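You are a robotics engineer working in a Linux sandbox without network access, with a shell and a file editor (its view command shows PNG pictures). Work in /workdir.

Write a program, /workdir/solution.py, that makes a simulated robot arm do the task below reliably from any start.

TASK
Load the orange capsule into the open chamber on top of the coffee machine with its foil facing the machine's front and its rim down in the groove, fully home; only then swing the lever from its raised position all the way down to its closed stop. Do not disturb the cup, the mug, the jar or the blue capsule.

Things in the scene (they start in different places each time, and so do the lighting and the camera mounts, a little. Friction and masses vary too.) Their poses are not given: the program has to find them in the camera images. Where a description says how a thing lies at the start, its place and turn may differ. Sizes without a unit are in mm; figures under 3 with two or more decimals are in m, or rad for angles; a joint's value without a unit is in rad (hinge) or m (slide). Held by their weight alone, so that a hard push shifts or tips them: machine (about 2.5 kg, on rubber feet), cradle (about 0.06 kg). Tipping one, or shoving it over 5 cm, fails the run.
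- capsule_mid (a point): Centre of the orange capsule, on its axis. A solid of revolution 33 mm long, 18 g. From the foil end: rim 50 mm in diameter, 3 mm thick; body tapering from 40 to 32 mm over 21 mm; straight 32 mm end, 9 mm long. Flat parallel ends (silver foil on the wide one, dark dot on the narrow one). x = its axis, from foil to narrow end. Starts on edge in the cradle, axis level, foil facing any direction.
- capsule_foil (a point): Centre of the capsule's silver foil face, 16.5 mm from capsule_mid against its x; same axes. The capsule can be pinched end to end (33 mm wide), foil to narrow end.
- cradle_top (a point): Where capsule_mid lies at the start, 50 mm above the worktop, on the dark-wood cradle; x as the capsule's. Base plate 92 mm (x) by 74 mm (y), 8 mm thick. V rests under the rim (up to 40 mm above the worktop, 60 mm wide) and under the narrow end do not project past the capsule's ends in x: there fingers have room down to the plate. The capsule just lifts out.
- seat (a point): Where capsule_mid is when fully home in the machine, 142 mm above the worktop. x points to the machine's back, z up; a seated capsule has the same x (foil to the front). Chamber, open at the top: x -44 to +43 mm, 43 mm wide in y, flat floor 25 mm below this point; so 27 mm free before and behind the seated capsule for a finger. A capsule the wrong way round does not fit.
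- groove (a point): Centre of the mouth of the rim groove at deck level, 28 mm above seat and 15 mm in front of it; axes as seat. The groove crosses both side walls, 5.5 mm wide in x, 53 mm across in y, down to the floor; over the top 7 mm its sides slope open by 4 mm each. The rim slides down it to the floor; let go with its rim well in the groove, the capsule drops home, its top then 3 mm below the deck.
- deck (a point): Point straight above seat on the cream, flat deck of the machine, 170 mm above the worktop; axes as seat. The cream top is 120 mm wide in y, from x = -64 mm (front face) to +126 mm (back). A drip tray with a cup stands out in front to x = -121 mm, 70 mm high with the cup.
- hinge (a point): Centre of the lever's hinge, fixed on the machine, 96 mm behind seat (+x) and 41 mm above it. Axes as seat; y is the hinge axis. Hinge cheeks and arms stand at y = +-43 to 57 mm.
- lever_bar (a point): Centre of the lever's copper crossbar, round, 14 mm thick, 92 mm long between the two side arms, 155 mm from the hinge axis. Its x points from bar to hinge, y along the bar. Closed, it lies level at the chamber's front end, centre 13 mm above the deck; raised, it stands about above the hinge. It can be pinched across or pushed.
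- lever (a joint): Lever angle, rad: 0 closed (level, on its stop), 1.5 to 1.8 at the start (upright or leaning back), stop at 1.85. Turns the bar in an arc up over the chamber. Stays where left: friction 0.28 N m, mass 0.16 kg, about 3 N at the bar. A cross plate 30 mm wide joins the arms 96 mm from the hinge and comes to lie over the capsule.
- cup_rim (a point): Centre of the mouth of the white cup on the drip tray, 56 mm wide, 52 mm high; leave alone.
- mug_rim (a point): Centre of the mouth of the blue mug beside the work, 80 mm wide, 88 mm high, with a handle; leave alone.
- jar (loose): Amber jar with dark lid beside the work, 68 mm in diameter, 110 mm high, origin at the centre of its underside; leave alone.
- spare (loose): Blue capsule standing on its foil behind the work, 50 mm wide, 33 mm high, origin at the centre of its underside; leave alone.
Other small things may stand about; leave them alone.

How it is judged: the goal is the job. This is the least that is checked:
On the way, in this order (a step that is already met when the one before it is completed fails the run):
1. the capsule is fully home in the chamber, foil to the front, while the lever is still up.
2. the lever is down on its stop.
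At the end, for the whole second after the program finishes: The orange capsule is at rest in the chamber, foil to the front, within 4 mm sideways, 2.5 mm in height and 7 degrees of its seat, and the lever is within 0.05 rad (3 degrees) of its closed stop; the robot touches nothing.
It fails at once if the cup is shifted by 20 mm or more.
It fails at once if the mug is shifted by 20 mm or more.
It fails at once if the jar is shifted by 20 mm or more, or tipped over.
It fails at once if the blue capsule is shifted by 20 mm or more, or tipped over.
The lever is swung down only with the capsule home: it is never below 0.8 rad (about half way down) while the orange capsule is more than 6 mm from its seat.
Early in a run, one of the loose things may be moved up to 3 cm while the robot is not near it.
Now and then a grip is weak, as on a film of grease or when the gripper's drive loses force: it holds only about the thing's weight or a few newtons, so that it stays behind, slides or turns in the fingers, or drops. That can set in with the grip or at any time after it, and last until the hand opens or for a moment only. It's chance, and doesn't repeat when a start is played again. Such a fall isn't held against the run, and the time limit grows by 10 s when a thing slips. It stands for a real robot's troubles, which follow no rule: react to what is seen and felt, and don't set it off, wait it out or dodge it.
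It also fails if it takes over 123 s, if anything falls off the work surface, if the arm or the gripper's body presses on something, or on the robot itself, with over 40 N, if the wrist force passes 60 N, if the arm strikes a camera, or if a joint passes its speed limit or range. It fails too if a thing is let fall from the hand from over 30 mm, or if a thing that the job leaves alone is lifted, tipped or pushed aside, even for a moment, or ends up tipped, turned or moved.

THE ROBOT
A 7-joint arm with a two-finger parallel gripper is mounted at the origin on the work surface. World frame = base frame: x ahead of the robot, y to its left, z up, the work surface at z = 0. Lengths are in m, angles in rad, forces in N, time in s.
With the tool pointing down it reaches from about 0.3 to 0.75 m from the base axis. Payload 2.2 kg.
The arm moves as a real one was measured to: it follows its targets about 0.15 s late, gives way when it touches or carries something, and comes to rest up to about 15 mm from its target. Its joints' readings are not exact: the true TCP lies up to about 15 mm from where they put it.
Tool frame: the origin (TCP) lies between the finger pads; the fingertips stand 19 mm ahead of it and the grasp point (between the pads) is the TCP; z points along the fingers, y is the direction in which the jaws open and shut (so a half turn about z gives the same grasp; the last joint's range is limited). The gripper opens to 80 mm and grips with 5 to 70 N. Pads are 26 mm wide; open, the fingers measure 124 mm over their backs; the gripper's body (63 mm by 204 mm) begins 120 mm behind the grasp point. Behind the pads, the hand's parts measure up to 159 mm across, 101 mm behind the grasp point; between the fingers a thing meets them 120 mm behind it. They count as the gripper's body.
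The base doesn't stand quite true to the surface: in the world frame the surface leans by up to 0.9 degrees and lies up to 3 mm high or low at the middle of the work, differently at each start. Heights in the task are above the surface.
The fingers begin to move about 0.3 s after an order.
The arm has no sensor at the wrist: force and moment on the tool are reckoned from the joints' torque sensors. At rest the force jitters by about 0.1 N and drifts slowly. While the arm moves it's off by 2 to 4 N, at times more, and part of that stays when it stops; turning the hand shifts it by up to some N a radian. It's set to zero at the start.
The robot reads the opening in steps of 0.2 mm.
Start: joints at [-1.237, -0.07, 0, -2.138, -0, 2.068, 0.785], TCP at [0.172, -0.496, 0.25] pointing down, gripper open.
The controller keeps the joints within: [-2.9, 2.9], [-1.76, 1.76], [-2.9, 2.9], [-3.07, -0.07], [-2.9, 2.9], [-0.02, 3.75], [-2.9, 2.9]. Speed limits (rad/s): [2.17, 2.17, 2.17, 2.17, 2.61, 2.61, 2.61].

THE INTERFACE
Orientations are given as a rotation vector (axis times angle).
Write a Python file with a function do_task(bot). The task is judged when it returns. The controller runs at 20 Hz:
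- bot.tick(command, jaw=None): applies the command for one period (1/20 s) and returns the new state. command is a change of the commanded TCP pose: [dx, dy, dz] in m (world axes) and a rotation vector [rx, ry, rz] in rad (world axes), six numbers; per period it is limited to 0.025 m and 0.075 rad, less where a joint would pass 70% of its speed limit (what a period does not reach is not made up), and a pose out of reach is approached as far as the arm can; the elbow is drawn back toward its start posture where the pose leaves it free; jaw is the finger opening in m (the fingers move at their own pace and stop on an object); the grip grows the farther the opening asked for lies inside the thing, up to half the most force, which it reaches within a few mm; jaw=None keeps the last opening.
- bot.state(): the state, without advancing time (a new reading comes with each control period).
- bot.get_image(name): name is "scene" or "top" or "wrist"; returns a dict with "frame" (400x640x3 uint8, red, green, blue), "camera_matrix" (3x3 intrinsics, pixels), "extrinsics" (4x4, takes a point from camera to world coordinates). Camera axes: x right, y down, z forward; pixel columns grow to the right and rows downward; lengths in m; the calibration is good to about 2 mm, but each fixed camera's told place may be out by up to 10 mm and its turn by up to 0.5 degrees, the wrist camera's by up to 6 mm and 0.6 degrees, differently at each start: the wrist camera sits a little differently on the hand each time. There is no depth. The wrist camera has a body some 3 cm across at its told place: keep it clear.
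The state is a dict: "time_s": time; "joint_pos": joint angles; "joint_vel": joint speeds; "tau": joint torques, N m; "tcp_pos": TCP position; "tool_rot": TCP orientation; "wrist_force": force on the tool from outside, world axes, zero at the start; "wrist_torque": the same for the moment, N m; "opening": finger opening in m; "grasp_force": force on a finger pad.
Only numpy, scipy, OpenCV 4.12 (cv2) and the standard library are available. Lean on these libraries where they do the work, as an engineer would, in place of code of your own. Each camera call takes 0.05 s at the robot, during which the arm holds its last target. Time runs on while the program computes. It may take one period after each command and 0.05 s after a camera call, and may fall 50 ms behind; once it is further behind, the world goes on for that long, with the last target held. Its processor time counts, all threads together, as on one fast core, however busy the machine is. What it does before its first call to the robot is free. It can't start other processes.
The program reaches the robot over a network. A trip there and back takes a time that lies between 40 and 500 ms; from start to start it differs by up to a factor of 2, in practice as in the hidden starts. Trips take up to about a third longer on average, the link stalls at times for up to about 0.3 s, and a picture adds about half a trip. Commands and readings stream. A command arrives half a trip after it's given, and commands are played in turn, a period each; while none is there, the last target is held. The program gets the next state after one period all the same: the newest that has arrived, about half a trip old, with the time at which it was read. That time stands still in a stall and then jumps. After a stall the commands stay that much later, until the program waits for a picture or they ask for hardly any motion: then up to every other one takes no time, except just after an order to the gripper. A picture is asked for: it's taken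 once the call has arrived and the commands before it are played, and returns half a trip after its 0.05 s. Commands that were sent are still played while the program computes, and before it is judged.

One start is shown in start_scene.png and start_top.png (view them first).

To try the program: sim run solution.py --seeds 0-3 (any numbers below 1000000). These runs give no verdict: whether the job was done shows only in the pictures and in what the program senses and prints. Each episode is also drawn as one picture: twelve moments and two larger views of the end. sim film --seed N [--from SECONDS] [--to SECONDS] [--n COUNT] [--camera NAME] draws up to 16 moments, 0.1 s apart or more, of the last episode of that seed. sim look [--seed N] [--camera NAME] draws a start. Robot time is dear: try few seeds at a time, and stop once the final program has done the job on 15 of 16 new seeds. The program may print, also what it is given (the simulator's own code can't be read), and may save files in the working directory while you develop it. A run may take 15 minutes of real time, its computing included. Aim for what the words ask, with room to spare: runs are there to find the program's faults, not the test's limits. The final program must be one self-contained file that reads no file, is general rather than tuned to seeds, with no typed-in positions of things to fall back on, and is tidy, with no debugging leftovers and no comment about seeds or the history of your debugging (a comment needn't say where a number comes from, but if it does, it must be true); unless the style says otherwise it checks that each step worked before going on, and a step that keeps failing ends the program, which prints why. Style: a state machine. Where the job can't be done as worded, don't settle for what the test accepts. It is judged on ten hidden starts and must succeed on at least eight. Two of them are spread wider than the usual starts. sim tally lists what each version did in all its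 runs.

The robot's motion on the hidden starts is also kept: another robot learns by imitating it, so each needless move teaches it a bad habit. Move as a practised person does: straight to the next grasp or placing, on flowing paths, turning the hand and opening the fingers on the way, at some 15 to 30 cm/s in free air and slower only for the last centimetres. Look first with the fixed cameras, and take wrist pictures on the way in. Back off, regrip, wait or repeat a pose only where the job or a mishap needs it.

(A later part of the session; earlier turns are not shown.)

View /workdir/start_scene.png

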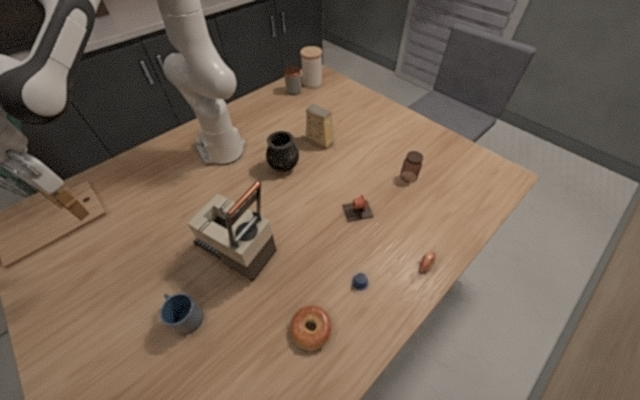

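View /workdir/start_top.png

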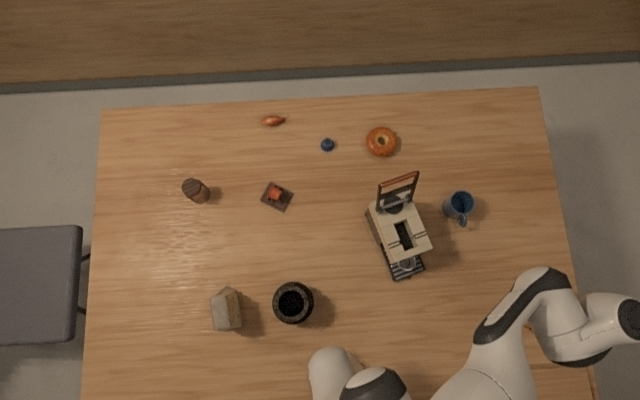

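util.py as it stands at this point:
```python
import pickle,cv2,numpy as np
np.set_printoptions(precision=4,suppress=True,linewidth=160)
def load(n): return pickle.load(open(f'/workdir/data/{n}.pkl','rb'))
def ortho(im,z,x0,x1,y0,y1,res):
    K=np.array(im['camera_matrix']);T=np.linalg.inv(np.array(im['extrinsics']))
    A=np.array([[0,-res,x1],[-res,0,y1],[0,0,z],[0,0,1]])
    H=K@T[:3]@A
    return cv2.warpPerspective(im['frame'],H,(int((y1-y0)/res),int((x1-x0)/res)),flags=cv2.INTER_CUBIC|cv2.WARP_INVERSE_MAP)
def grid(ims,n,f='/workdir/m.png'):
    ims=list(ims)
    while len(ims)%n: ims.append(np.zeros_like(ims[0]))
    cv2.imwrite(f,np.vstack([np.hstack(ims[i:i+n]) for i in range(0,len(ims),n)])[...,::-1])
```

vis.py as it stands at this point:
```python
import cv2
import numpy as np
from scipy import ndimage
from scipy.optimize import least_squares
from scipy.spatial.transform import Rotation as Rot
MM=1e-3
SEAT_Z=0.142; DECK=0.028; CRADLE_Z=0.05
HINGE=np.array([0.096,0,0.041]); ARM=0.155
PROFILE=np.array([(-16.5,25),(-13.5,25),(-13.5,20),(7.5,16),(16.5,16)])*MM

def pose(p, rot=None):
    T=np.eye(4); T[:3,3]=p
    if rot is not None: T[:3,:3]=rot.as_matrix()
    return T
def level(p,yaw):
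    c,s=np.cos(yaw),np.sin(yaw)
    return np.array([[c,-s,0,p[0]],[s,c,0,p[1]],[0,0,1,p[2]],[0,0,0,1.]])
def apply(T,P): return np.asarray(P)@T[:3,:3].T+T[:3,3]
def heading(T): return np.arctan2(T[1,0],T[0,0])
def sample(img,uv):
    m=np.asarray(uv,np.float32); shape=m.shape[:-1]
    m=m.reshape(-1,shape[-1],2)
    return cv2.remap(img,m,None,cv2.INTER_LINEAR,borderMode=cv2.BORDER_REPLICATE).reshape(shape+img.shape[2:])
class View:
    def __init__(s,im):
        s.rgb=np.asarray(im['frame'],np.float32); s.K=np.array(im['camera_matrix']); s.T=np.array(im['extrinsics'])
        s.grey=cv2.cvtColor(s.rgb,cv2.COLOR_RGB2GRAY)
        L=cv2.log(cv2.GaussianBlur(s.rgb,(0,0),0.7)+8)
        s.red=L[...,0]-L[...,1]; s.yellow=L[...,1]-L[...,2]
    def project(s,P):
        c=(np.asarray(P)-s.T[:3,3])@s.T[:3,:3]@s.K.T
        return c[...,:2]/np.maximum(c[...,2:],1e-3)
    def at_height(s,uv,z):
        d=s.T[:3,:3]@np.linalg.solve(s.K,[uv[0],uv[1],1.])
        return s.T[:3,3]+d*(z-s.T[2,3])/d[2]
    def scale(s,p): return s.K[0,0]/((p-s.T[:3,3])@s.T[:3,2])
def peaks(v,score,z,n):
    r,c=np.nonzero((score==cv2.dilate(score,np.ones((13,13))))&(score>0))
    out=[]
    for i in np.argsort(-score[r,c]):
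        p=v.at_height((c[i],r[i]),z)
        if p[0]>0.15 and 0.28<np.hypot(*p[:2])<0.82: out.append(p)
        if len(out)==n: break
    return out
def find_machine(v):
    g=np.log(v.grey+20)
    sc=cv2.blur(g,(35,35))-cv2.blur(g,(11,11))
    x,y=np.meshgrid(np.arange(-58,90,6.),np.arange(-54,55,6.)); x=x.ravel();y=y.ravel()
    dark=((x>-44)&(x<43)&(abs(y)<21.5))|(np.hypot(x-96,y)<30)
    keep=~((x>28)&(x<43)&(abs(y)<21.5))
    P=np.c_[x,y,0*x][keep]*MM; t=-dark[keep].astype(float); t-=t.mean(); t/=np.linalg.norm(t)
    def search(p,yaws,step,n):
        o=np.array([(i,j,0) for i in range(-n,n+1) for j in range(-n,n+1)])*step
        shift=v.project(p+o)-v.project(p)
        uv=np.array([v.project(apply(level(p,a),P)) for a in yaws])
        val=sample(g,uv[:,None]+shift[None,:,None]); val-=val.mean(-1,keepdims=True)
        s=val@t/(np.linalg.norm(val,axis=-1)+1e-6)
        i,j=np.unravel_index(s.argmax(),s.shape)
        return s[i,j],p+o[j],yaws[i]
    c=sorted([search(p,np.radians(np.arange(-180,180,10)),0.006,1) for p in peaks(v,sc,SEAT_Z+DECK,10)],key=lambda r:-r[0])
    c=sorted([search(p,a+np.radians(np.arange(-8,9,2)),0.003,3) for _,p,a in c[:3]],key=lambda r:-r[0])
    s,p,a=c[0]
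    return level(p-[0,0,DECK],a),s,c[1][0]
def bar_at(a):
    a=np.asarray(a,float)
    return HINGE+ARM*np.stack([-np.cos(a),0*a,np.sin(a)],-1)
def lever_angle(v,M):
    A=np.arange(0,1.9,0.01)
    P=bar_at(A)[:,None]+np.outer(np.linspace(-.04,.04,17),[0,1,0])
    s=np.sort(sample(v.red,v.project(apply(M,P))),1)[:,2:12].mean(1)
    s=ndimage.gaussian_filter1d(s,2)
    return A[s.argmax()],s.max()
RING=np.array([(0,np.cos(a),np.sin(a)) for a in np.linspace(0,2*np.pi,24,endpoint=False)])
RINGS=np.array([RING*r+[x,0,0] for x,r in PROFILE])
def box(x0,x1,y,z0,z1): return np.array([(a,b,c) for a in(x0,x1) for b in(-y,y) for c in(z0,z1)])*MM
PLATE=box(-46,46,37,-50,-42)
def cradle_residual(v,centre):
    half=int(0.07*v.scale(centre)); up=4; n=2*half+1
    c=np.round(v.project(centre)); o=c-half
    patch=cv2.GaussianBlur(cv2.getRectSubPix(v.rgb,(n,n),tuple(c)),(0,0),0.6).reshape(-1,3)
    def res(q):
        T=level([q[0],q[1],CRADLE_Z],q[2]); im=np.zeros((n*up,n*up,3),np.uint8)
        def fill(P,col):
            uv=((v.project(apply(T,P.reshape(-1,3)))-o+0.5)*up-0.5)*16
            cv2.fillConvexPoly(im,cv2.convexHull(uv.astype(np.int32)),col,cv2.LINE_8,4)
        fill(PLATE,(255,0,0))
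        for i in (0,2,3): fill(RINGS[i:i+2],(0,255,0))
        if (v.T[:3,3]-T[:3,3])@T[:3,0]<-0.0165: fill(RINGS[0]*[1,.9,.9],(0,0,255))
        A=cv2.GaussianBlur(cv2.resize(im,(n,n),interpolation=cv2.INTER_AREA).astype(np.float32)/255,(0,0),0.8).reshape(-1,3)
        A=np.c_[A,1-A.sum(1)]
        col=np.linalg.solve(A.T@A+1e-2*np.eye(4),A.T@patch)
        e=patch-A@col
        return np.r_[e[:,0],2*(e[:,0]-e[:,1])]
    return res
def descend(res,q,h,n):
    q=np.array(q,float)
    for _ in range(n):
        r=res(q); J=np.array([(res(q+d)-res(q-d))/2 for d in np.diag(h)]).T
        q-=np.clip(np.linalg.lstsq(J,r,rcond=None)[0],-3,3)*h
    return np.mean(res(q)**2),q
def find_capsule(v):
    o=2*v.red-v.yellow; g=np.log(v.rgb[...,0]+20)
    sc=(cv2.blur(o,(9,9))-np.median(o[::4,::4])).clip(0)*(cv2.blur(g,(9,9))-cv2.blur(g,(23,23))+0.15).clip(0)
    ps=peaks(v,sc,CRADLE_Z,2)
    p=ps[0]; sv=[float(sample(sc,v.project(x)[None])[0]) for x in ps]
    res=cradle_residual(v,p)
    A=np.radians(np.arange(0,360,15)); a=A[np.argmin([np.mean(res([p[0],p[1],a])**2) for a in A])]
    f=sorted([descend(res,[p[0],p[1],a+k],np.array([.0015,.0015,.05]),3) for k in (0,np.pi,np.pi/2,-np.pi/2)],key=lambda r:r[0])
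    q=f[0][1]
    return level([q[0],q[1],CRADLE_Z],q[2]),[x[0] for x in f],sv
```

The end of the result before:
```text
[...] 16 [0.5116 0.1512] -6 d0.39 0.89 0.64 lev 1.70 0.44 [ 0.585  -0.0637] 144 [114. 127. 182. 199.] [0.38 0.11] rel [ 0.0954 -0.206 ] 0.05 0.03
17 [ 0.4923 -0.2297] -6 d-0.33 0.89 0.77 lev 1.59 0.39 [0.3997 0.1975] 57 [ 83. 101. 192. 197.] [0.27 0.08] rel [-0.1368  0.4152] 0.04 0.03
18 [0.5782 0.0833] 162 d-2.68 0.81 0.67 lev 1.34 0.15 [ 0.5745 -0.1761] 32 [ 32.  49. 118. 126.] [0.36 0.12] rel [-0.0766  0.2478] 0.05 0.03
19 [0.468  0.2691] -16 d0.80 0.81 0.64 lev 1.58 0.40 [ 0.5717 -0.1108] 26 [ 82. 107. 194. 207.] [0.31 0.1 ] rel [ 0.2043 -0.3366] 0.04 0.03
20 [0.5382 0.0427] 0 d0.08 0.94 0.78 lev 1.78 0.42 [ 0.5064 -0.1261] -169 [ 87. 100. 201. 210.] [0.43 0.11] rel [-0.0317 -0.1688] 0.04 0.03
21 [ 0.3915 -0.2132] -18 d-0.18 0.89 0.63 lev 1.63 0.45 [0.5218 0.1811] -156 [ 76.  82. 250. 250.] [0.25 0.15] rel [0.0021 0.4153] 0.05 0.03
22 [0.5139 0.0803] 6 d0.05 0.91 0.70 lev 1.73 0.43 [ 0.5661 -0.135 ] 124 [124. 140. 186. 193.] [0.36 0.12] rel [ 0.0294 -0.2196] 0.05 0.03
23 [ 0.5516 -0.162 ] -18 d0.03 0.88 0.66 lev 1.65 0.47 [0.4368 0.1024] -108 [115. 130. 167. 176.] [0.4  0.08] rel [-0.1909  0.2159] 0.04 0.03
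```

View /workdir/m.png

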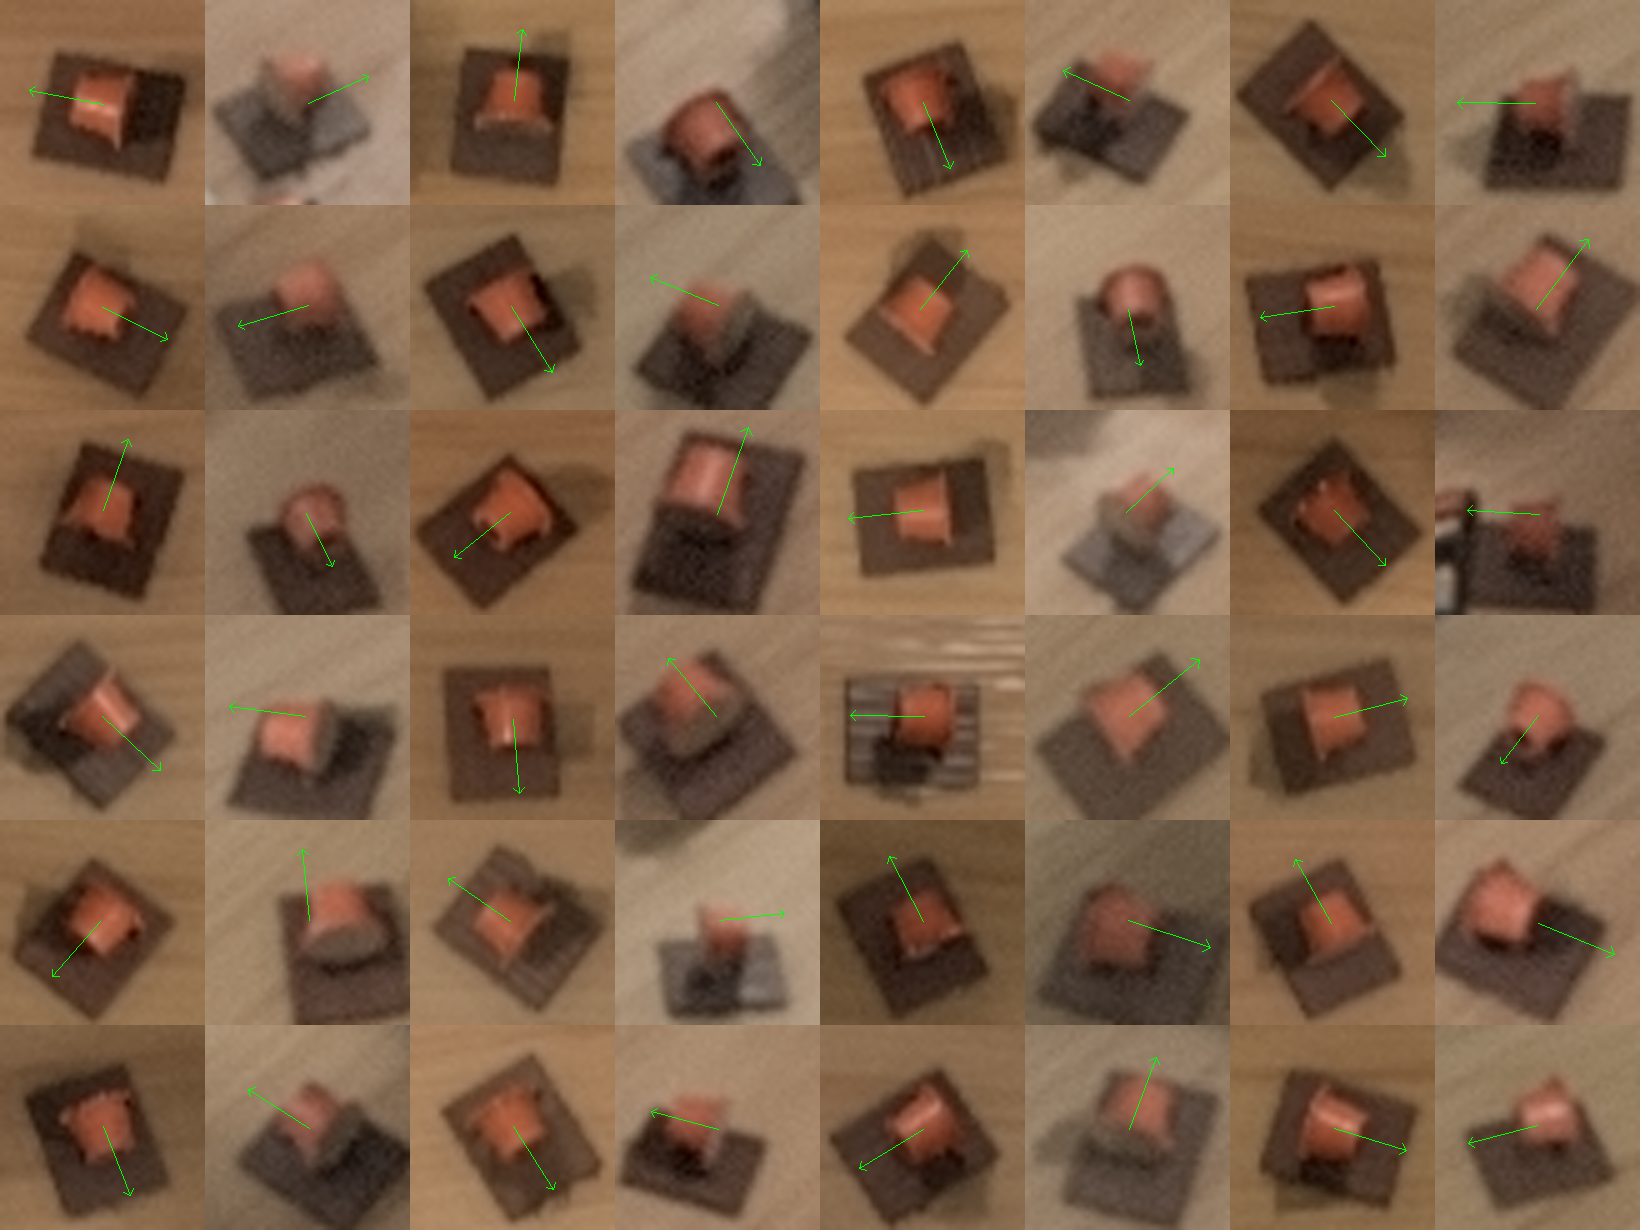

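```bash
cd /workdir; python3 - <<'E'
s=open('vis.py').read()
s=s.replace("0.003,3) for _,p,a in c[:3]]","0.003,3) for _,p,b in c[:3] for a in (b,b+np.pi)]")
open('vis.py','w').write(s)
E
cat > p1_body.py <<'E'
import pickle
def down(yaw): return Rot.from_euler('z',yaw)*Rot.from_euler('x',np.pi)
def do_task(bot):
    log=[];pics=[]
    s=bot.state(); cp=np.array(s['tcp_pos']); cy=[heading(Rot.from_rotvec(s['tool_rot']).as_matrix())]
    def tick(d,dy,jaw=None):
        cp[:]+=d; cy[0]+=dy; s=bot.tick([*d,0,0,dy],jaw); log.append((cp.copy(),cy[0],jaw,s))
    def go(p,y,T,hold=0,jaw=None):
        n=int(T*20); t=np.arange(n+1)/n; w=np.diff(t*t*(3-2*t)); d=p-cp; dy=y-cy[0]
        for k in w: tick(d*k,dy*k,jaw)
        for k in range(int(hold*20)): tick(np.zeros(3),0,jaw)
    def pic(n): im=bot.get_image(n); pics.append((n,im,bot.state(),len(log))); return View(im)
    v=pic('top'); M=find_machine(v)[0]; C=find_capsule(v)[0]
    yc=heading(C)+np.pi/2; ym=heading(M)+np.pi/2
    go(C[:3,3]+[0,0,.15],yc,3,1); pic('wrist')
    go(C[:3,3]+[0,0,.08],yc,1,1,0.06); pic('wrist'); pic('scene')
    go(C[:3,3]+[0,0,.08],yc,.1,1,0.033); pic('wrist')
    go(C[:3,3]+[0,0,.08],yc,.1,1,0.0); pic('wrist'); pic('scene')
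    go(cp+[-.05,0,.14],ym,1.2,0,.033)
    go(apply(M,[-.05,0,.12]),ym,1.5,1); pic('wrist'); pic('scene');pic('top')
    go(apply(M,[-.05,0,.085]),ym,.5,1); pic('wrist')
    for d in ([-1,0,0],[1,0,0],[0,1,0],[0,-1,0],[0,0,1],[0,0,-1]):
        go(cp+np.array(d)*.012,ym,1.5,.5)
        pic('wrist')
    pickle.dump((log,pics,M,C),open('/workdir/data/p1.pkl','wb'))
E
cat vis.py p1_body.py > probe1.py; sim run probe1.py --seeds 1; python3 - <<'E'
from util import *; from vis import *
log,pics,M,C=load('p1')
grid([p[1]['frame'] for p in pics[1:10]],3)
for i,(cp,cy,j,s) in enumerate(log):
    if i%4==0:
        e=(Rot.from_rotvec(s['tool_rot'])*(Rot.from_euler('z',cy)*Rot.from_euler('x',np.pi)).inv()).as_rotvec()
        print(i,'%.2f'%s['time_s'],np.round(cp*1e3,1),np.round((s['tcp_pos']-cp)*1e3,1),np.round(np.degrees(e),1),np.round(s['wrist_force'],1),j,s['opening'])
E
```

View /workdir/m.png

```text
seed 1: ran (34.22 s, 0.09 s of it while the program computed)
  peaks (forces smoothed over 0.04 s; joint_speed as a share of its limit): {'wrist_N': 0.97, 'joint_speed': 0.28}
seed 1 drawn, picture: /workdir/pics/film_25_1.png
1 run
0 0.40 [ 172.3 -495.7  249.1] [-0.3 -0.3  0. ] [ 0.1  0.  -0.1] [ 0.   0.1 -0.1] None 0.0804
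4 0.62 [ 179.4 -487.9  248.2] [-7.4 -8.1  1. ] [ 0.1  0.  -3. ] [-0.1  0.  -0. ] None 0.0804
8 0.83 [ 194.8 -470.9  246.2] [-22.8 -25.1   3. ] [ 0.1  0.  -9.2] [-0.3  0.1 -0.1] None 0.0804
12 1.02 [ 217.3 -446.2  243.2] [-39.7 -46.3   4.2] [  0.3   0.2 -16.8] [-0.9 -0.1  1.1] None 0.0804
16 1.23 [ 245.4 -415.2  239.6] [-49.5 -61.3   3.2] [  0.8   0.6 -22.4] [-0.   1.1  0.2] None 0.0804
20 1.41 [ 277.8 -379.5  235.3] [-62.7 -74.9   5.7] [  0.9   1.1 -28.2] [ 1.   0.1 -0.2] None 0.0804
24 1.62 [ 313.3 -340.4  230.7] [-70.9 -79.9   7.8] [  0.9   1.8 -31.3] [ 1.6  3.  -0. ] None 0.0804
28 1.81 [ 350.4 -299.5  225.8] [-77.2 -85.9   8.8] [  0.7   1.9 -34.2] [ 0.5  3.  -0.7] None 0.0804
32 2.03 [ 387.9 -258.3  220.9] [-76.8 -84.5   8.9] [  0.4   1.9 -34.2] [ 2.5  4.6 -0.3] None 0.0804
36 2.23 [ 424.3 -218.1  216.1] [-76.2 -82.8   9.1] [  0.2   1.7 -34.1] [ 3.2  4.6 -0.1] None 0.0804
40 2.43 [ 458.5 -180.5  211.7] [-75.3 -77.7  11.2] [ -0.2   1.3 -32.8] [1.  6.3 0.2] None 0.0804
44 2.63 [ 488.9 -147.   207.7] [-73.3 -69.6  10.1] [ -0.6   0.7 -30.4] [-0.1  7.9  0.3] None 0.0804
48 2.83 [ 514.4 -119.   204.4] [-67.  -60.7   9.1] [ -0.4   0.3 -27.2] [-0.8  8.4 -0. ] None 0.0804
52 3.02 [533.5 -97.9 201.9] [-56.3 -48.2   8.2] [  0.2   0.1 -23.1] [0.5 8.6 1.6] None 0.0804
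56 3.23 [544.9 -85.4 200.4] [-41.4 -31.2   5.7] [  0.6   0.1 -16.9] [-0.9  9.2  0.2] None 0.0804
60 3.42 [547.6 -82.4 200. ] [-23.4 -13.3   2.8] [ 0.7  0.1 -9.5] [-2.2  9.8 -0.2] None 0.0804
64 3.62 [547.6 -82.4 200. ] [-9.3  0.1  0.3] [ 0.7 -0.  -3.8] [-1.4  8.5 -1.2] None 0.0804
68 3.83 [547.6 -82.4 200. ] [-3.6  4.3 -1. ] [ 0.7 -0.1 -1.5] [-2.9 10.4 -2.2] None 0.0804
72 4.03 [547.6 -82.4 200. ] [-3.4  2.5 -1. ] [ 0.6 -0.1 -1.2] [-3.8  9.4 -0.5] None 0.0804
76 4.23 [547.6 -82.4 200. ] [-3.4  2.8 -1. ] [ 0.6 -0.1 -1.1] [-3.4  9.5 -0.8] None 0.0804
80 4.86 [547.6 -82.4 199.5] [-3.3  2.3 -0.6] [ 0.4 -0.  -1. ] [-3.8  9.3 -0.8] 0.06 0.0804
84 5.08 [547.6 -82.4 189.1] [-3.3  2.3  9.8] [ 0.4 -0.  -1. ] [-3.9  9.2 -0.8] 0.06 0.0804
88 5.26 [547.6 -82.4 170.2] [-3.3  2.2 28.6] [ 0.4 -0.  -1. ] [-3.8  9.6 -0.5] 0.06 0.0804
92 5.47 [547.6 -82.4 149.7] [-4.4  2.5 44.6] [ 0.5  0.4 -1. ] [-3.5  8.1  1.3] 0.06 0.075777
96 5.67 [547.6 -82.4 134.3] [-4.8  3.1 42.1] [ 0.9  1.  -1. ] [-3.1  8.1  0.5] 0.06 0.060903
100 5.88 [547.6 -82.4 130. ] [-4.6  3.1 22.6] [ 1.   1.2 -0.9] [-3.2  8.5 -0. ] 0.06 0.060099
104 6.08 [547.6 -82.4 130. ] [-4.2  3.1  5.9] [ 1.   1.2 -0.8] [-2.1  8.4  0.7] 0.06 0.060099
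108 6.28 [547.6 -82.4 130. ] [-3.4  3.  -0.4] [ 1.   1.1 -0.8] [-4.2  8.8 -0.3] 0.06 0.060099
112 6.47 [547.6 -82.4 130. ] [-3.   2.8 -0.4] [ 0.9  1.1 -0.8] [-4.2  9.  -0. ] 0.06 0.060099
116 6.63 [547.6 -82.4 130. ] [-3.   2.6 -0.5] [ 0.8  1.1 -0.8] [-3.8  9.1  0. ] 0.06 0.060099
120 7.76 [547.6 -82.4 130. ] [-3.1  1.9 -0.7] [ 0.6  1.1 -0.8] [-3.6  8.9  0.4] 0.033 0.060099
124 7.96 [547.6 -82.4 130. ] [-3.1  1.9 -0.7] [ 0.6  1.1 -0.8] [-3.6  8.9  0.4] 0.033 0.060099
128 8.16 [547.6 -82.4 130. ] [-3.1  1.8 -0.7] [ 0.6  1.1 -0.8] [-3.3  9.1  0.6] 0.033 0.060099
132 8.36 [547.6 -82.4 130. ] [-3.1  1.6 -0.7] [ 0.5  1.1 -0.8] [-3.5  8.7  0.7] 0.033 0.053868
136 8.56 [547.6 -82.4 130. ] [-3.1  1.5 -0.8] [ 0.5  1.1 -0.8] [-3.7  8.9  0.8] 0.033 0.035376000000000005
140 8.73 [547.6 -82.4 130. ] [-3.1  1.4 -0.8] [ 0.4  1.1 -0.8] [-3.7  9.   0.7] 0.033 0.032964
144 9.38 [547.6 -82.4 130. ] [-3.2  1.  -0.9] [ 0.3  1.1 -0.8] [-3.8  8.8  1. ] 0.0 0.032964
148 9.58 [547.6 -82.4 130. ] [-3.2  1.  -0.9] [ 0.3  1.1 -0.8] [-3.8  8.9  1. ] 0.0 0.032964
152 9.78 [547.6 -82.4 130. ] [-3.2  0.9 -0.9] [ 0.3  1.1 -0.8] [-3.8  8.9  1.3] 0.0 0.032562
156 9.96 [547.6 -82.4 130. ] [-3.2  0.9 -0.9] [ 0.3  1.1 -0.8] [-4.   8.8  1.2] 0.0 0.018090000000000002
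160 10.18 [547.6 -82.4 130. ] [-3.2  0.7 -0.9] [ 0.2  1.2 -0.8] [-3.6  8.7  1.3] 0.0 0.000804
164 11.24 [547.4 -82.4 130.7] [-3.   0.4 -1.7] [ 0.1  1.2 -0.9] [-3.1  8.8  1. ] 0.033 0.000402
168 11.45 [542.  -82.4 145.7] [  2.4   0.4 -16.7] [ 0.1  1.2 -3.9] [-3.   8.7  1.1] 0.033 0.000402
172 11.63 [531.8 -82.4 174.3] [ 12.6   0.4 -45.2] [ 0.   1.2 -9.4] [-3.2  8.6  0.7] 0.033 0.000402
176 11.85 [519.5 -82.4 208.7] [ 27.9  -0.8 -70.8] [ -0.1   0.3 -13.9] [-3.1  6.9 -0.2] 0.033 0.007437
180 12.03 [507.9 -82.4 241.2] [ 37.4  -2.4 -77.7] [ -0.3  -0.5 -15.9] [-2.6  7.1 -0.6] 0.033 0.025326
184 12.25 [499.8 -82.4 264. ] [ 31.6  -3.4 -59.2] [ -0.6  -0.6 -13.5] [-3.5  7.5  0.3] 0.033 0.032964
188 12.45 [497.4 -81.8 270. ] [ 19.7  -4.7 -30.9] [-0.9 -0.6 -8.2] [-4.5  8.4  0.7] None 0.032964
192 12.65 [493.2 -69.5 269.4] [ 13.1 -17.1  -7.2] [-1.  -0.6 -3.3] [-5.4  8.9  1.3] None 0.032964
196 12.85 [484.6 -44.9 268.3] [ 17.6 -40.8   1.6] [-1.  -0.6 -1.2] [-4.8  7.7  0.1] None 0.032964
200 13.05 [473.5 -12.9 266.8] [ 27.2 -63.    0.1] [-0.7 -0.2 -0.3] [-4.4  7.   0.6] None 0.032964
204 13.25 [461.6  21.6 265.2] [ 33.  -72.8  -0.6] [-0.3  0.1  1.2] [-2.8  8.6  0.9] None 0.032964
208 13.42 [450.5  53.6 263.7] [ 34.7 -76.7   0.7] [-0.3  0.2  1.5] [-4.7  7.2  0.8] None 0.032964
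212 13.65 [441.9  78.2 262.6] [ 27.2 -60.    0.8] [-0.3  0.3  1.7] [-4.   7.5 -0.5] None 0.032964
216 13.85 [437.7  90.4 262. ] [ 18.6 -39.7   0.1] [-0.3  0.4  1.7] [-4.9  8.9 -0.3] None 0.032964
220 14.04 [437.5  91.  262. ] [  9.1 -16.   -0.7] [-0.4  0.5  1.6] [-4.5  7.7  0.6] None 0.032964
224 14.25 [437.5  91.  262. ] [ 3.2 -2.5 -1.2] [-0.5  0.5  1.5] [-4.1  8.1  0.7] None 0.032964
228 14.43 [437.5  91.  262. ] [ 2.5 -1.4 -1.2] [-0.5  0.5  1.4] [-5.2  7.7 -0.3] None 0.032964
232 14.63 [437.5  91.  262. ] [ 2.5 -1.6 -1.2] [-0.4  0.5  1.3] [-5.   8.  -0.3] None 0.032964
236 14.82 [437.5  91.  262. ] [ 2.3 -0.9 -1.1] [-0.2  0.5  1.3] [-4.9  7.8  0. ] None 0.032964
240 16.36 [437.5  91.  254.4] [1.7 0.7 6.6] [0.2 0.6 1.2] [-5.1  7.2 -0.4] None 0.032964
244 16.55 [437.5  91.  234.6] [ 1.7  0.7 26.5] [0.2 0.6 1.2] [-5.2  7.2 -0.2] None 0.032964
248 16.77 [437.5  91.  227. ] [-2.1  0.1 29.5] [0.2 1.1 1.1] [-4.7  7.1  0.5] None 0.032964
252 16.97 [437.5  91.  227. ] [-5.7 -0.3 12.2] [0.3 1.3 1.1] [-5.6  6.8  0.6] None 0.032964
256 17.17 [437.5  91.  227. ] [-5.2  0.4 -1. ] [0.4 1.5 1. ] [-4.7  8.8  1. ] None 0.032964
260 17.36 [437.5  91.  227. ] [-4.5  0.9 -1. ] [0.5 1.4 1. ] [-4.7  8.5  0.5] None 0.032964
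264 17.54 [437.5  91.  227. ] [-4.5  1.3 -0.9] [0.6 1.4 1. ] [-4.8  8.3  0.6] None 0.032964
268 18.20 [437.5  91.  227. ] [-4.5  1.4 -0.7] [0.7 1.3 1. ] [-4.8  8.5  0.8] None 0.032964
272 18.40 [436.6  91.  227. ] [-3.7  1.5 -0.7] [0.7 1.3 1. ] [-4.8  8.4  0.7] None 0.032964
276 18.61 [434.9  91.  227. ] [-2.   1.4 -0.7] [0.7 1.3 1. ] [-4.8  8.4  0.7] None 0.032964
280 18.80 [432.7  91.  227. ] [ 0.2  1.6 -0.6] [0.7 1.3 1. ] [-4.6  8.2  0.5] None 0.032964
284 19.02 [430.3  91.  227. ] [ 2.5  2.  -0.6] [0.7 1.3 1. ] [-4.6  7.5  0.7] None 0.032964
288 19.19 [428.1  91.  227. ] [ 4.1  2.3 -1.1] [0.7 1.4 1. ] [-4.6  7.3  1.1] None 0.032964
292 19.41 [426.4  91.  227. ] [ 4.   2.4 -1.8] [0.7 1.5 1. ] [-3.3  6.9  0.1] None 0.032964
296 19.62 [425.5  91.  227. ] [ 2.5  2.4 -1.5] [0.7 1.4 1. ] [-4.   6.6  0.3] None 0.032964
300 19.81 [425.5  91.  227. ] [ 0.6  2.3 -1.3] [0.7 1.4 1. ] [-5.   6.2 -0.1] None 0.032964
304 20.01 [425.5  91.  227. ] [-0.5  2.2 -1.3] [0.6 1.4 1. ] [-4.6  6.2 -0.3] None 0.032964
308 20.65 [425.5  91.  227. ] [-0.8  2.2 -1.2] [0.6 1.4 1. ] [-4.8  6.  -0.5] None 0.032964
312 20.87 [426.4  91.  227. ] [-1.7  2.2 -1.2] [0.6 1.4 1. ] [-4.8  5.9 -0.4] None 0.032964
316 21.07 [428.1  91.  227. ] [-3.4  2.1 -1.2] [0.6 1.4 1. ] [-4.8  5.8 -0.3] None 0.032964
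320 21.27 [430.3  91.  227. ] [-5.5  1.9 -1.2] [0.6 1.4 1. ] [-4.7  6.  -0.4] None 0.032964
324 21.48 [432.7  91.  227. ] [-7.8  1.6 -1.2] [0.6 1.4 1. ] [-4.9  6.2 -0. ] None 0.032964
328 21.68 [434.9  91.  227. ] [-9.7  1.2 -1.1] [0.6 1.3 0.9] [-5.   6.1  0.2] None 0.032964
332 21.87 [436.6  91.  227. ] [-10.3   0.9  -0.8] [0.7 1.1 0.9] [-4.7  7.   0.4] None 0.032964
336 22.06 [437.5  91.  227. ] [-10.2   0.7  -0.5] [0.7 1.  0.9] [-5.   6.8 -0.2] None 0.032964
340 22.27 [437.5  91.  227. ] [-9.   0.6 -0.1] [0.7 0.8 0.9] [-4.7  6.5  0.4] None 0.032964
344 22.48 [437.5  91.  227. ] [-7.9  0.6 -0.1] [0.7 0.8 0.9] [-4.8  7.   0.3] None 0.032964
348 23.08 [437.5  91.  227. ] [-7.5  0.7 -0.3] [0.7 0.9 0.9] [-5.1  7.6  1. ] None 0.032964
352 23.25 [437.5  91.9 227. ] [-7.5 -0.2 -0.3] [0.7 0.9 0.9] [-5.1  7.4  1. ] None 0.032964
356 23.48 [437.5  93.6 227. ] [-7.5 -1.9 -0.3] [0.7 0.9 1. ] [-5.1  7.5  1.2] None 0.032964
360 23.68 [437.5  95.8 227. ] [-7.6 -3.4 -0.3] [0.7 0.9 1. ] [-4.8  7.6  0.8] None 0.032964
364 23.88 [437.5  98.2 227. ] [-7.7 -4.1 -0.2] [0.7 0.8 1. ] [-4.3  7.1  0.5] None 0.032964
368 24.08 [437.5 100.4 227. ] [-7.7 -4.3 -0.2] [0.7 0.9 1. ] [-4.6  6.7 -0.5] None 0.032964
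372 24.27 [437.5 102.1 227. ] [-7.7 -3.8 -0.2] [0.7 0.9 1. ] [-5.1  7.6  0.7] None 0.032964
376 24.47 [437.5 103.  227. ] [-7.6 -2.7 -0.2] [0.7 0.9 1. ] [-5.6  7.5 -0.1] None 0.032964
380 24.68 [437.5 103.  227. ] [-7.6 -0.9 -0.2] [0.7 0.9 1. ] [-4.5  8.   0.2] None 0.032964
384 24.87 [437.5 103.  227. ] [-7.6 -0.1 -0.2] [0.7 0.9 1. ] [-4.7  7.6  0.4] None 0.032964
388 25.52 [437.5 103.  227. ] [-7.6  0.3 -0.3] [0.7 0.9 1. ] [-4.5  7.9  0.4] None 0.032964
392 25.73 [437.5 102.1 227. ] [-7.6  1.2 -0.3] [0.7 0.9 1. ] [-4.4  8.   0.4] None 0.032964
396 25.88 [437.5 100.4 227. ] [-7.6  2.9 -0.3] [0.7 0.9 1. ] [-4.4  7.9  0.4] None 0.032964
400 26.11 [437.5  98.2 227. ] [-7.5  4.8 -0.3] [0.7 0.9 0.9] [-4.6  7.6 -0. ] None 0.032964
404 26.32 [437.5  95.8 227. ] [-7.2  5.5 -0.2] [0.7 0.9 0.8] [-4.   8.2 -0.2] None 0.032964
408 26.51 [437.5  93.6 227. ] [-6.8  6.  -0.2] [0.7 0.9 0.7] [-4.7  7.8 -0.8] None 0.032964
412 26.73 [437.5  91.9 227. ] [-6.2  5.4 -0.2] [0.7 0.9 0.5] [-4.3  7.4  0. ] None 0.032964
416 26.80 [437.5  91.  227. ] [-6.1  5.6 -0.2] [0.6 0.9 0.4] [-4.4  6.8  0.5] None 0.032964
420 27.12 [437.5  91.  227. ] [-5.5  3.1 -0.2] [0.6 0.8 0.2] [-4.1  7.  -0.1] None 0.032964
424 27.32 [437.5  91.  227. ] [-5.4  2.5 -0.2] [0.6 0.8 0.1] [-4.3  6.8 -0.7] None 0.032964
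428 27.96 [437.5  91.  227. ] [-5.3  2.2 -0.3] [0.6 0.8 0.1] [-4.5  7.2 -0.7] None 0.032964
432 28.12 [437.5  91.  227.9] [-5.3  2.2 -1.1] [0.6 0.8 0.1] [-4.4  7.2 -0.7] None 0.032964
436 28.35 [437.5  91.  229.6] [-5.3  2.2 -2.8] [0.6 0.8 0.1] [-4.4  7.2 -0.8] None 0.032964
440 28.55 [437.5  91.  231.8] [-5.3  2.2 -5. ] [0.6 0.8 0.1] [-4.4  7.1 -0.8] None 0.032964
444 28.75 [437.5  91.  234.2] [-5.1  2.3 -7.2] [0.6 0.8 0.1] [-4.4  6.9 -1.2] None 0.032964
448 28.94 [437.5  91.  236.4] [-3.7  2.6 -7.9] [0.7 0.6 0.1] [-4.   8.  -1.7] None 0.032964
452 29.16 [437.5  91.  238.1] [-2.   2.9 -7.7] [0.7 0.4 0.1] [-3.3  9.2 -1.2] None 0.032964
456 29.36 [437.5  91.  239. ] [-0.5  3.2 -6.9] [0.8 0.2 0.1] [-4.6  8.  -0.4] None 0.032964
460 29.56 [437.5  91.  239. ] [ 0.5  3.5 -5.3] [ 0.8 -0.   0.1] [-3.9  8.5  0.4] None 0.032964
464 29.75 [437.5  91.  239. ] [ 0.9  3.5 -4.3] [ 0.8 -0.1  0.1] [-4.4  7.6  0.1] None 0.032964
468 30.40 [437.5  91.  239. ] [ 0.9  3.5 -4.1] [ 0.8 -0.1  0.1] [-4.5  7.8 -0.3] None 0.032964
472 30.59 [437.5  91.  238.1] [ 0.9  3.5 -3.3] [ 0.8 -0.1  0.1] [-4.6  7.7 -0.2] None 0.032964
476 30.76 [437.5  91.  236.4] [ 0.9  3.5 -1.6] [ 0.8 -0.1  0.1] [-4.4  7.8 -0.3] None 0.032964
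480 30.99 [437.5  91.  234.2] [0.9 3.5 0.6] [ 0.8 -0.1  0.1] [-4.5  7.7 -0.2] None 0.032964
484 31.20 [437.5  91.  231.8] [0.9 3.5 3. ] [ 0.8 -0.1  0.1] [-4.5  7.8 -0.2] None 0.032964
488 31.40 [437.5  91.  229.6] [0.9 3.5 5.2] [ 0.8 -0.1  0.1] [-4.5  7.7 -0.1] None 0.032964
492 31.60 [437.5  91.  227.9] [-0.3  3.3  5.4] [0.8 0.  0.1] [-5.7  7.6  0.4] None 0.032964
496 31.80 [437.5  91.  227. ] [-1.4  3.   4. ] [0.7 0.3 0.1] [-5.9  8.2 -0.4] None 0.032964
500 32.00 [437.5  91.  227. ] [-2.2  2.9  2.4] [0.7 0.5 0.1] [-5.3  8.6  0.1] None 0.032964
504 32.20 [437.5  91.  227. ] [-2.6  2.8  1.4] [0.7 0.6 0.1] [-5.7  8.  -0.1] None 0.032964
```

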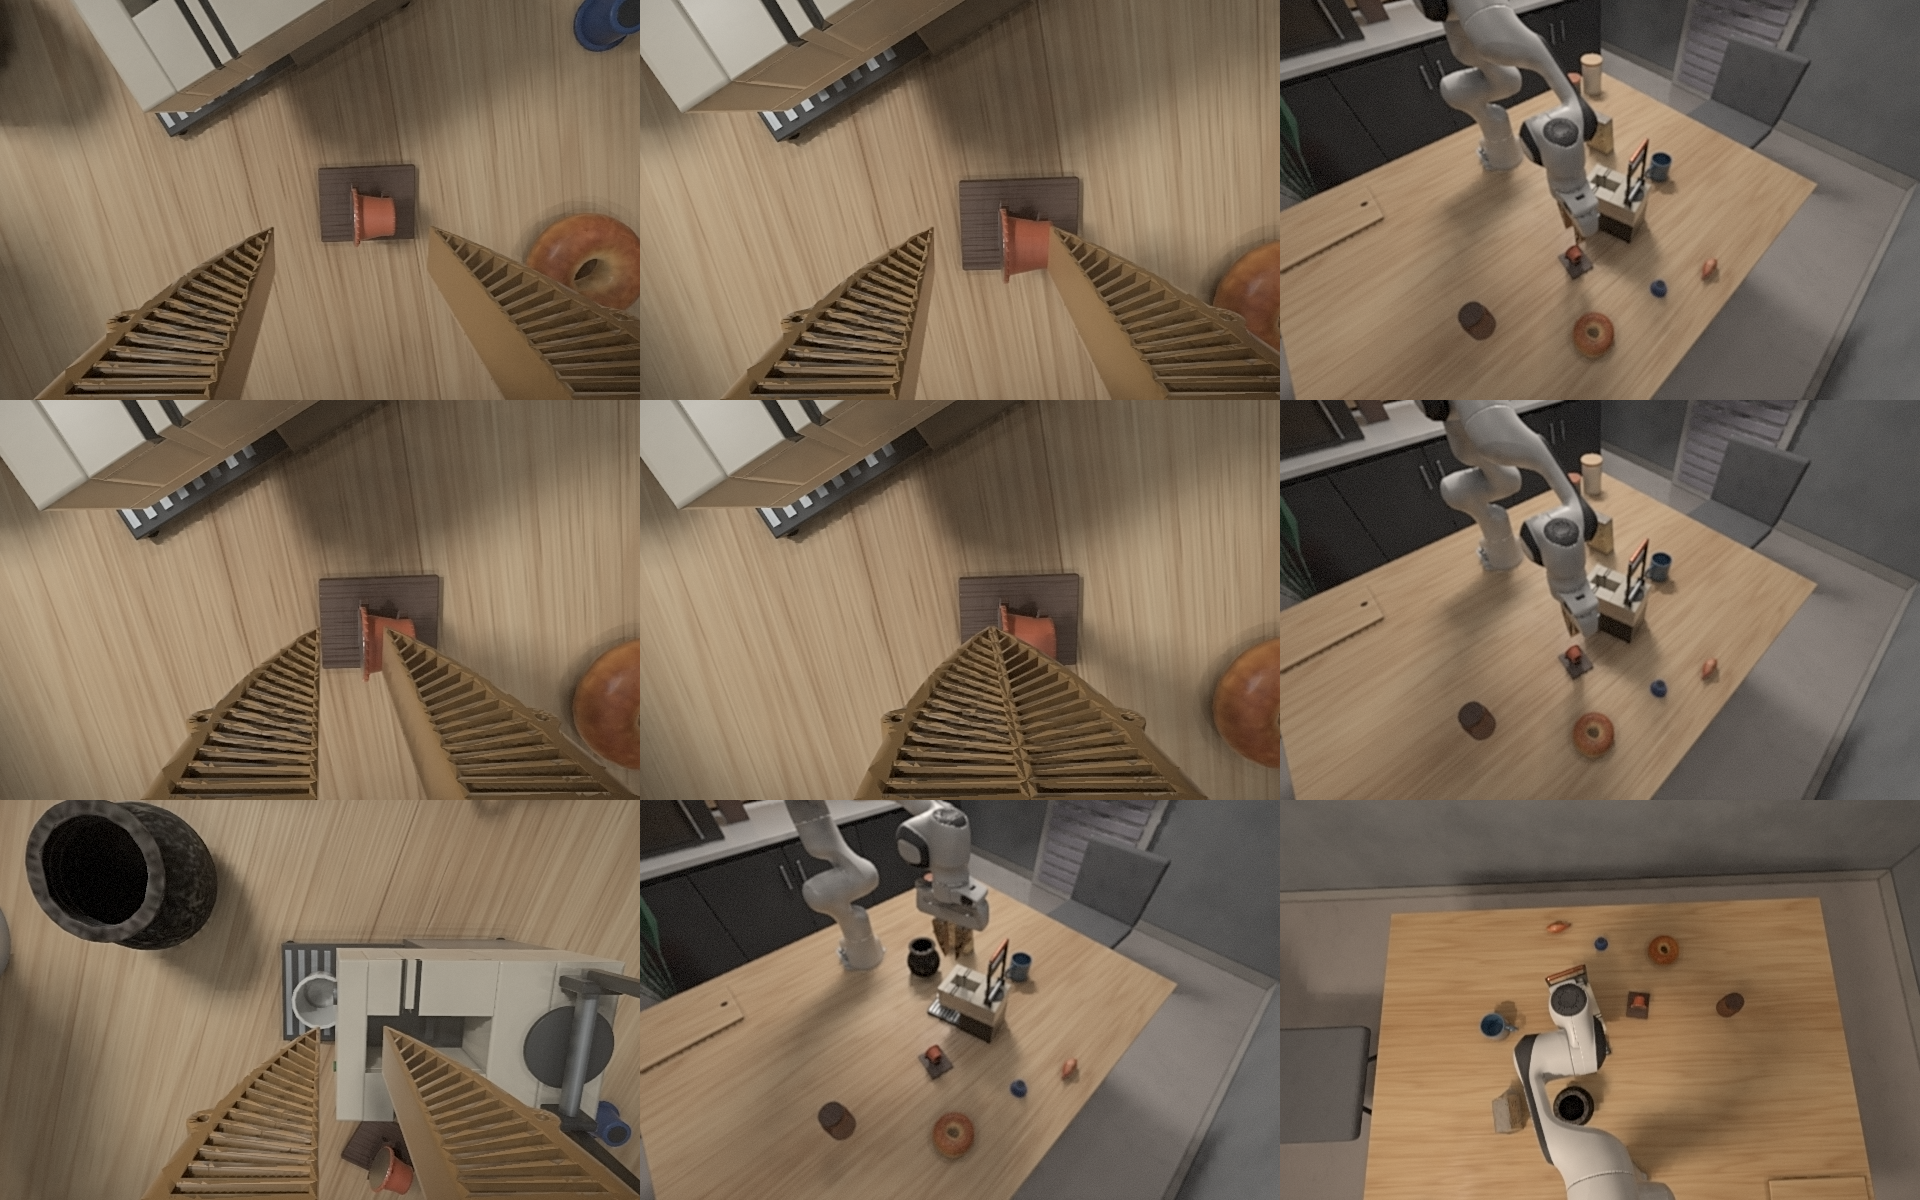

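```bash
cd /workdir; python3 - <<'E'
from util import *; from vis import *
log,pics,M,C=load('p1')
z=lambda i,u,v:cv2.resize(pics[i][1]['frame'][v:v+200,u:u+300],None,fx=3,fy=3,interpolation=cv2.INTER_CUBIC)
grid([z(1,210,140),z(2,210,140),z(7,320,130),z(10,320,120)],2)
# kinematics
DH=[(0,.333,0),(0,0,-np.pi/2),(0,.316,np.pi/2),(.0825,0,np.pi/2),(-.0825,.384,-np.pi/2),(0,0,np.pi/2),(.088,.107,np.pi/2)]
def fk(q):
    T=np.eye(4)
    for (a,d,al),t in zip(DH,q): T=T@pose([a,0,0],Rot.from_euler('x',al))@pose([0,0,d],Rot.from_euler('z',t))
    return T
for i in (0,100,300):
    s=log[i][3]; print(np.linalg.inv(fk(s['joint_pos']))@pose(s['tcp_pos'],Rot.from_rotvec(s['tool_rot'])))
for n,im,s,k in pics:
    if n=='wrist': print((np.linalg.inv(pose(s['tcp_pos'],Rot.from_rotvec(s['tool_rot'])))@im['extrinsics'])[:3,3]*1e3, s['joint_pos'])
E
```

View /workdir/m.png

```text
[[ 0.7074  0.7068 -0.     -0.    ]
 [-0.7068  0.7074 -0.     -0.    ]
 [ 0.      0.      1.      0.1863]
 [ 0.      0.      0.      1.    ]]
[[ 0.7074  0.7068  0.      0.    ]
 [-0.7068  0.7074 -0.     -0.    ]
 [-0.     -0.      1.      0.1863]
 [ 0.      0.      0.      1.    ]]
[[ 0.7074  0.7068  0.      0.    ]
 [-0.7068  0.7074 -0.     -0.    ]
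 [-0.     -0.      1.      0.1863]
 [ 0.      0.      0.      1.    ]]
[  74.9402  -17.8723 -167.5723] [-0.35    0.0569  0.203  -2.1232 -0.0047  2.1786 -0.7434]
[  74.9668  -17.8677 -167.6118] [-0.2507  0.1692  0.1028 -2.1672 -0.0132  2.3149 -0.7436]
[  74.9819  -17.8653 -167.5635] [-0.2223  0.1692  0.0742 -2.1672 -0.0132  2.3154 -0.7436]
[  74.9862  -17.8638 -167.5405] [-0.2033  0.1692  0.0551 -2.1672 -0.0132  2.3156 -0.7436]
[  74.865   -17.8396 -167.3282] [ 0.0633 -0.305   0.1299 -2.3526  0.0497  2.0402 -0.9561]
[  74.9775  -17.8566 -167.4673] [ 0.116  -0.2774  0.0821 -2.4182  0.0451  2.1204 -0.9461]
[  74.9785  -17.8583 -167.5014] [ 0.1571 -0.2998  0.0479 -2.4419  0.035   2.1204 -0.9327]
[  74.9997  -17.85   -167.5002] [ 0.1716 -0.2934  0.0289 -2.4356  0.0279  2.1299 -0.9321]
[  74.8818  -17.8746 -167.5076] [ 0.1976 -0.2857  0.0285 -2.428   0.0279  2.1299 -0.9068]
[  74.9909  -17.8635 -167.507 ] [ 0.1976 -0.2857  0.0072 -2.428   0.0184  2.1299 -0.9068]
[  74.9889  -17.8632 -167.5065] [ 0.1976 -0.2893  0.0072 -2.4139  0.0184  2.1299 -0.9068]
[  74.9897  -17.8633 -167.5076] [ 0.1976 -0.2816  0.0072 -2.4205  0.0184  2.1299 -0.9068]
```

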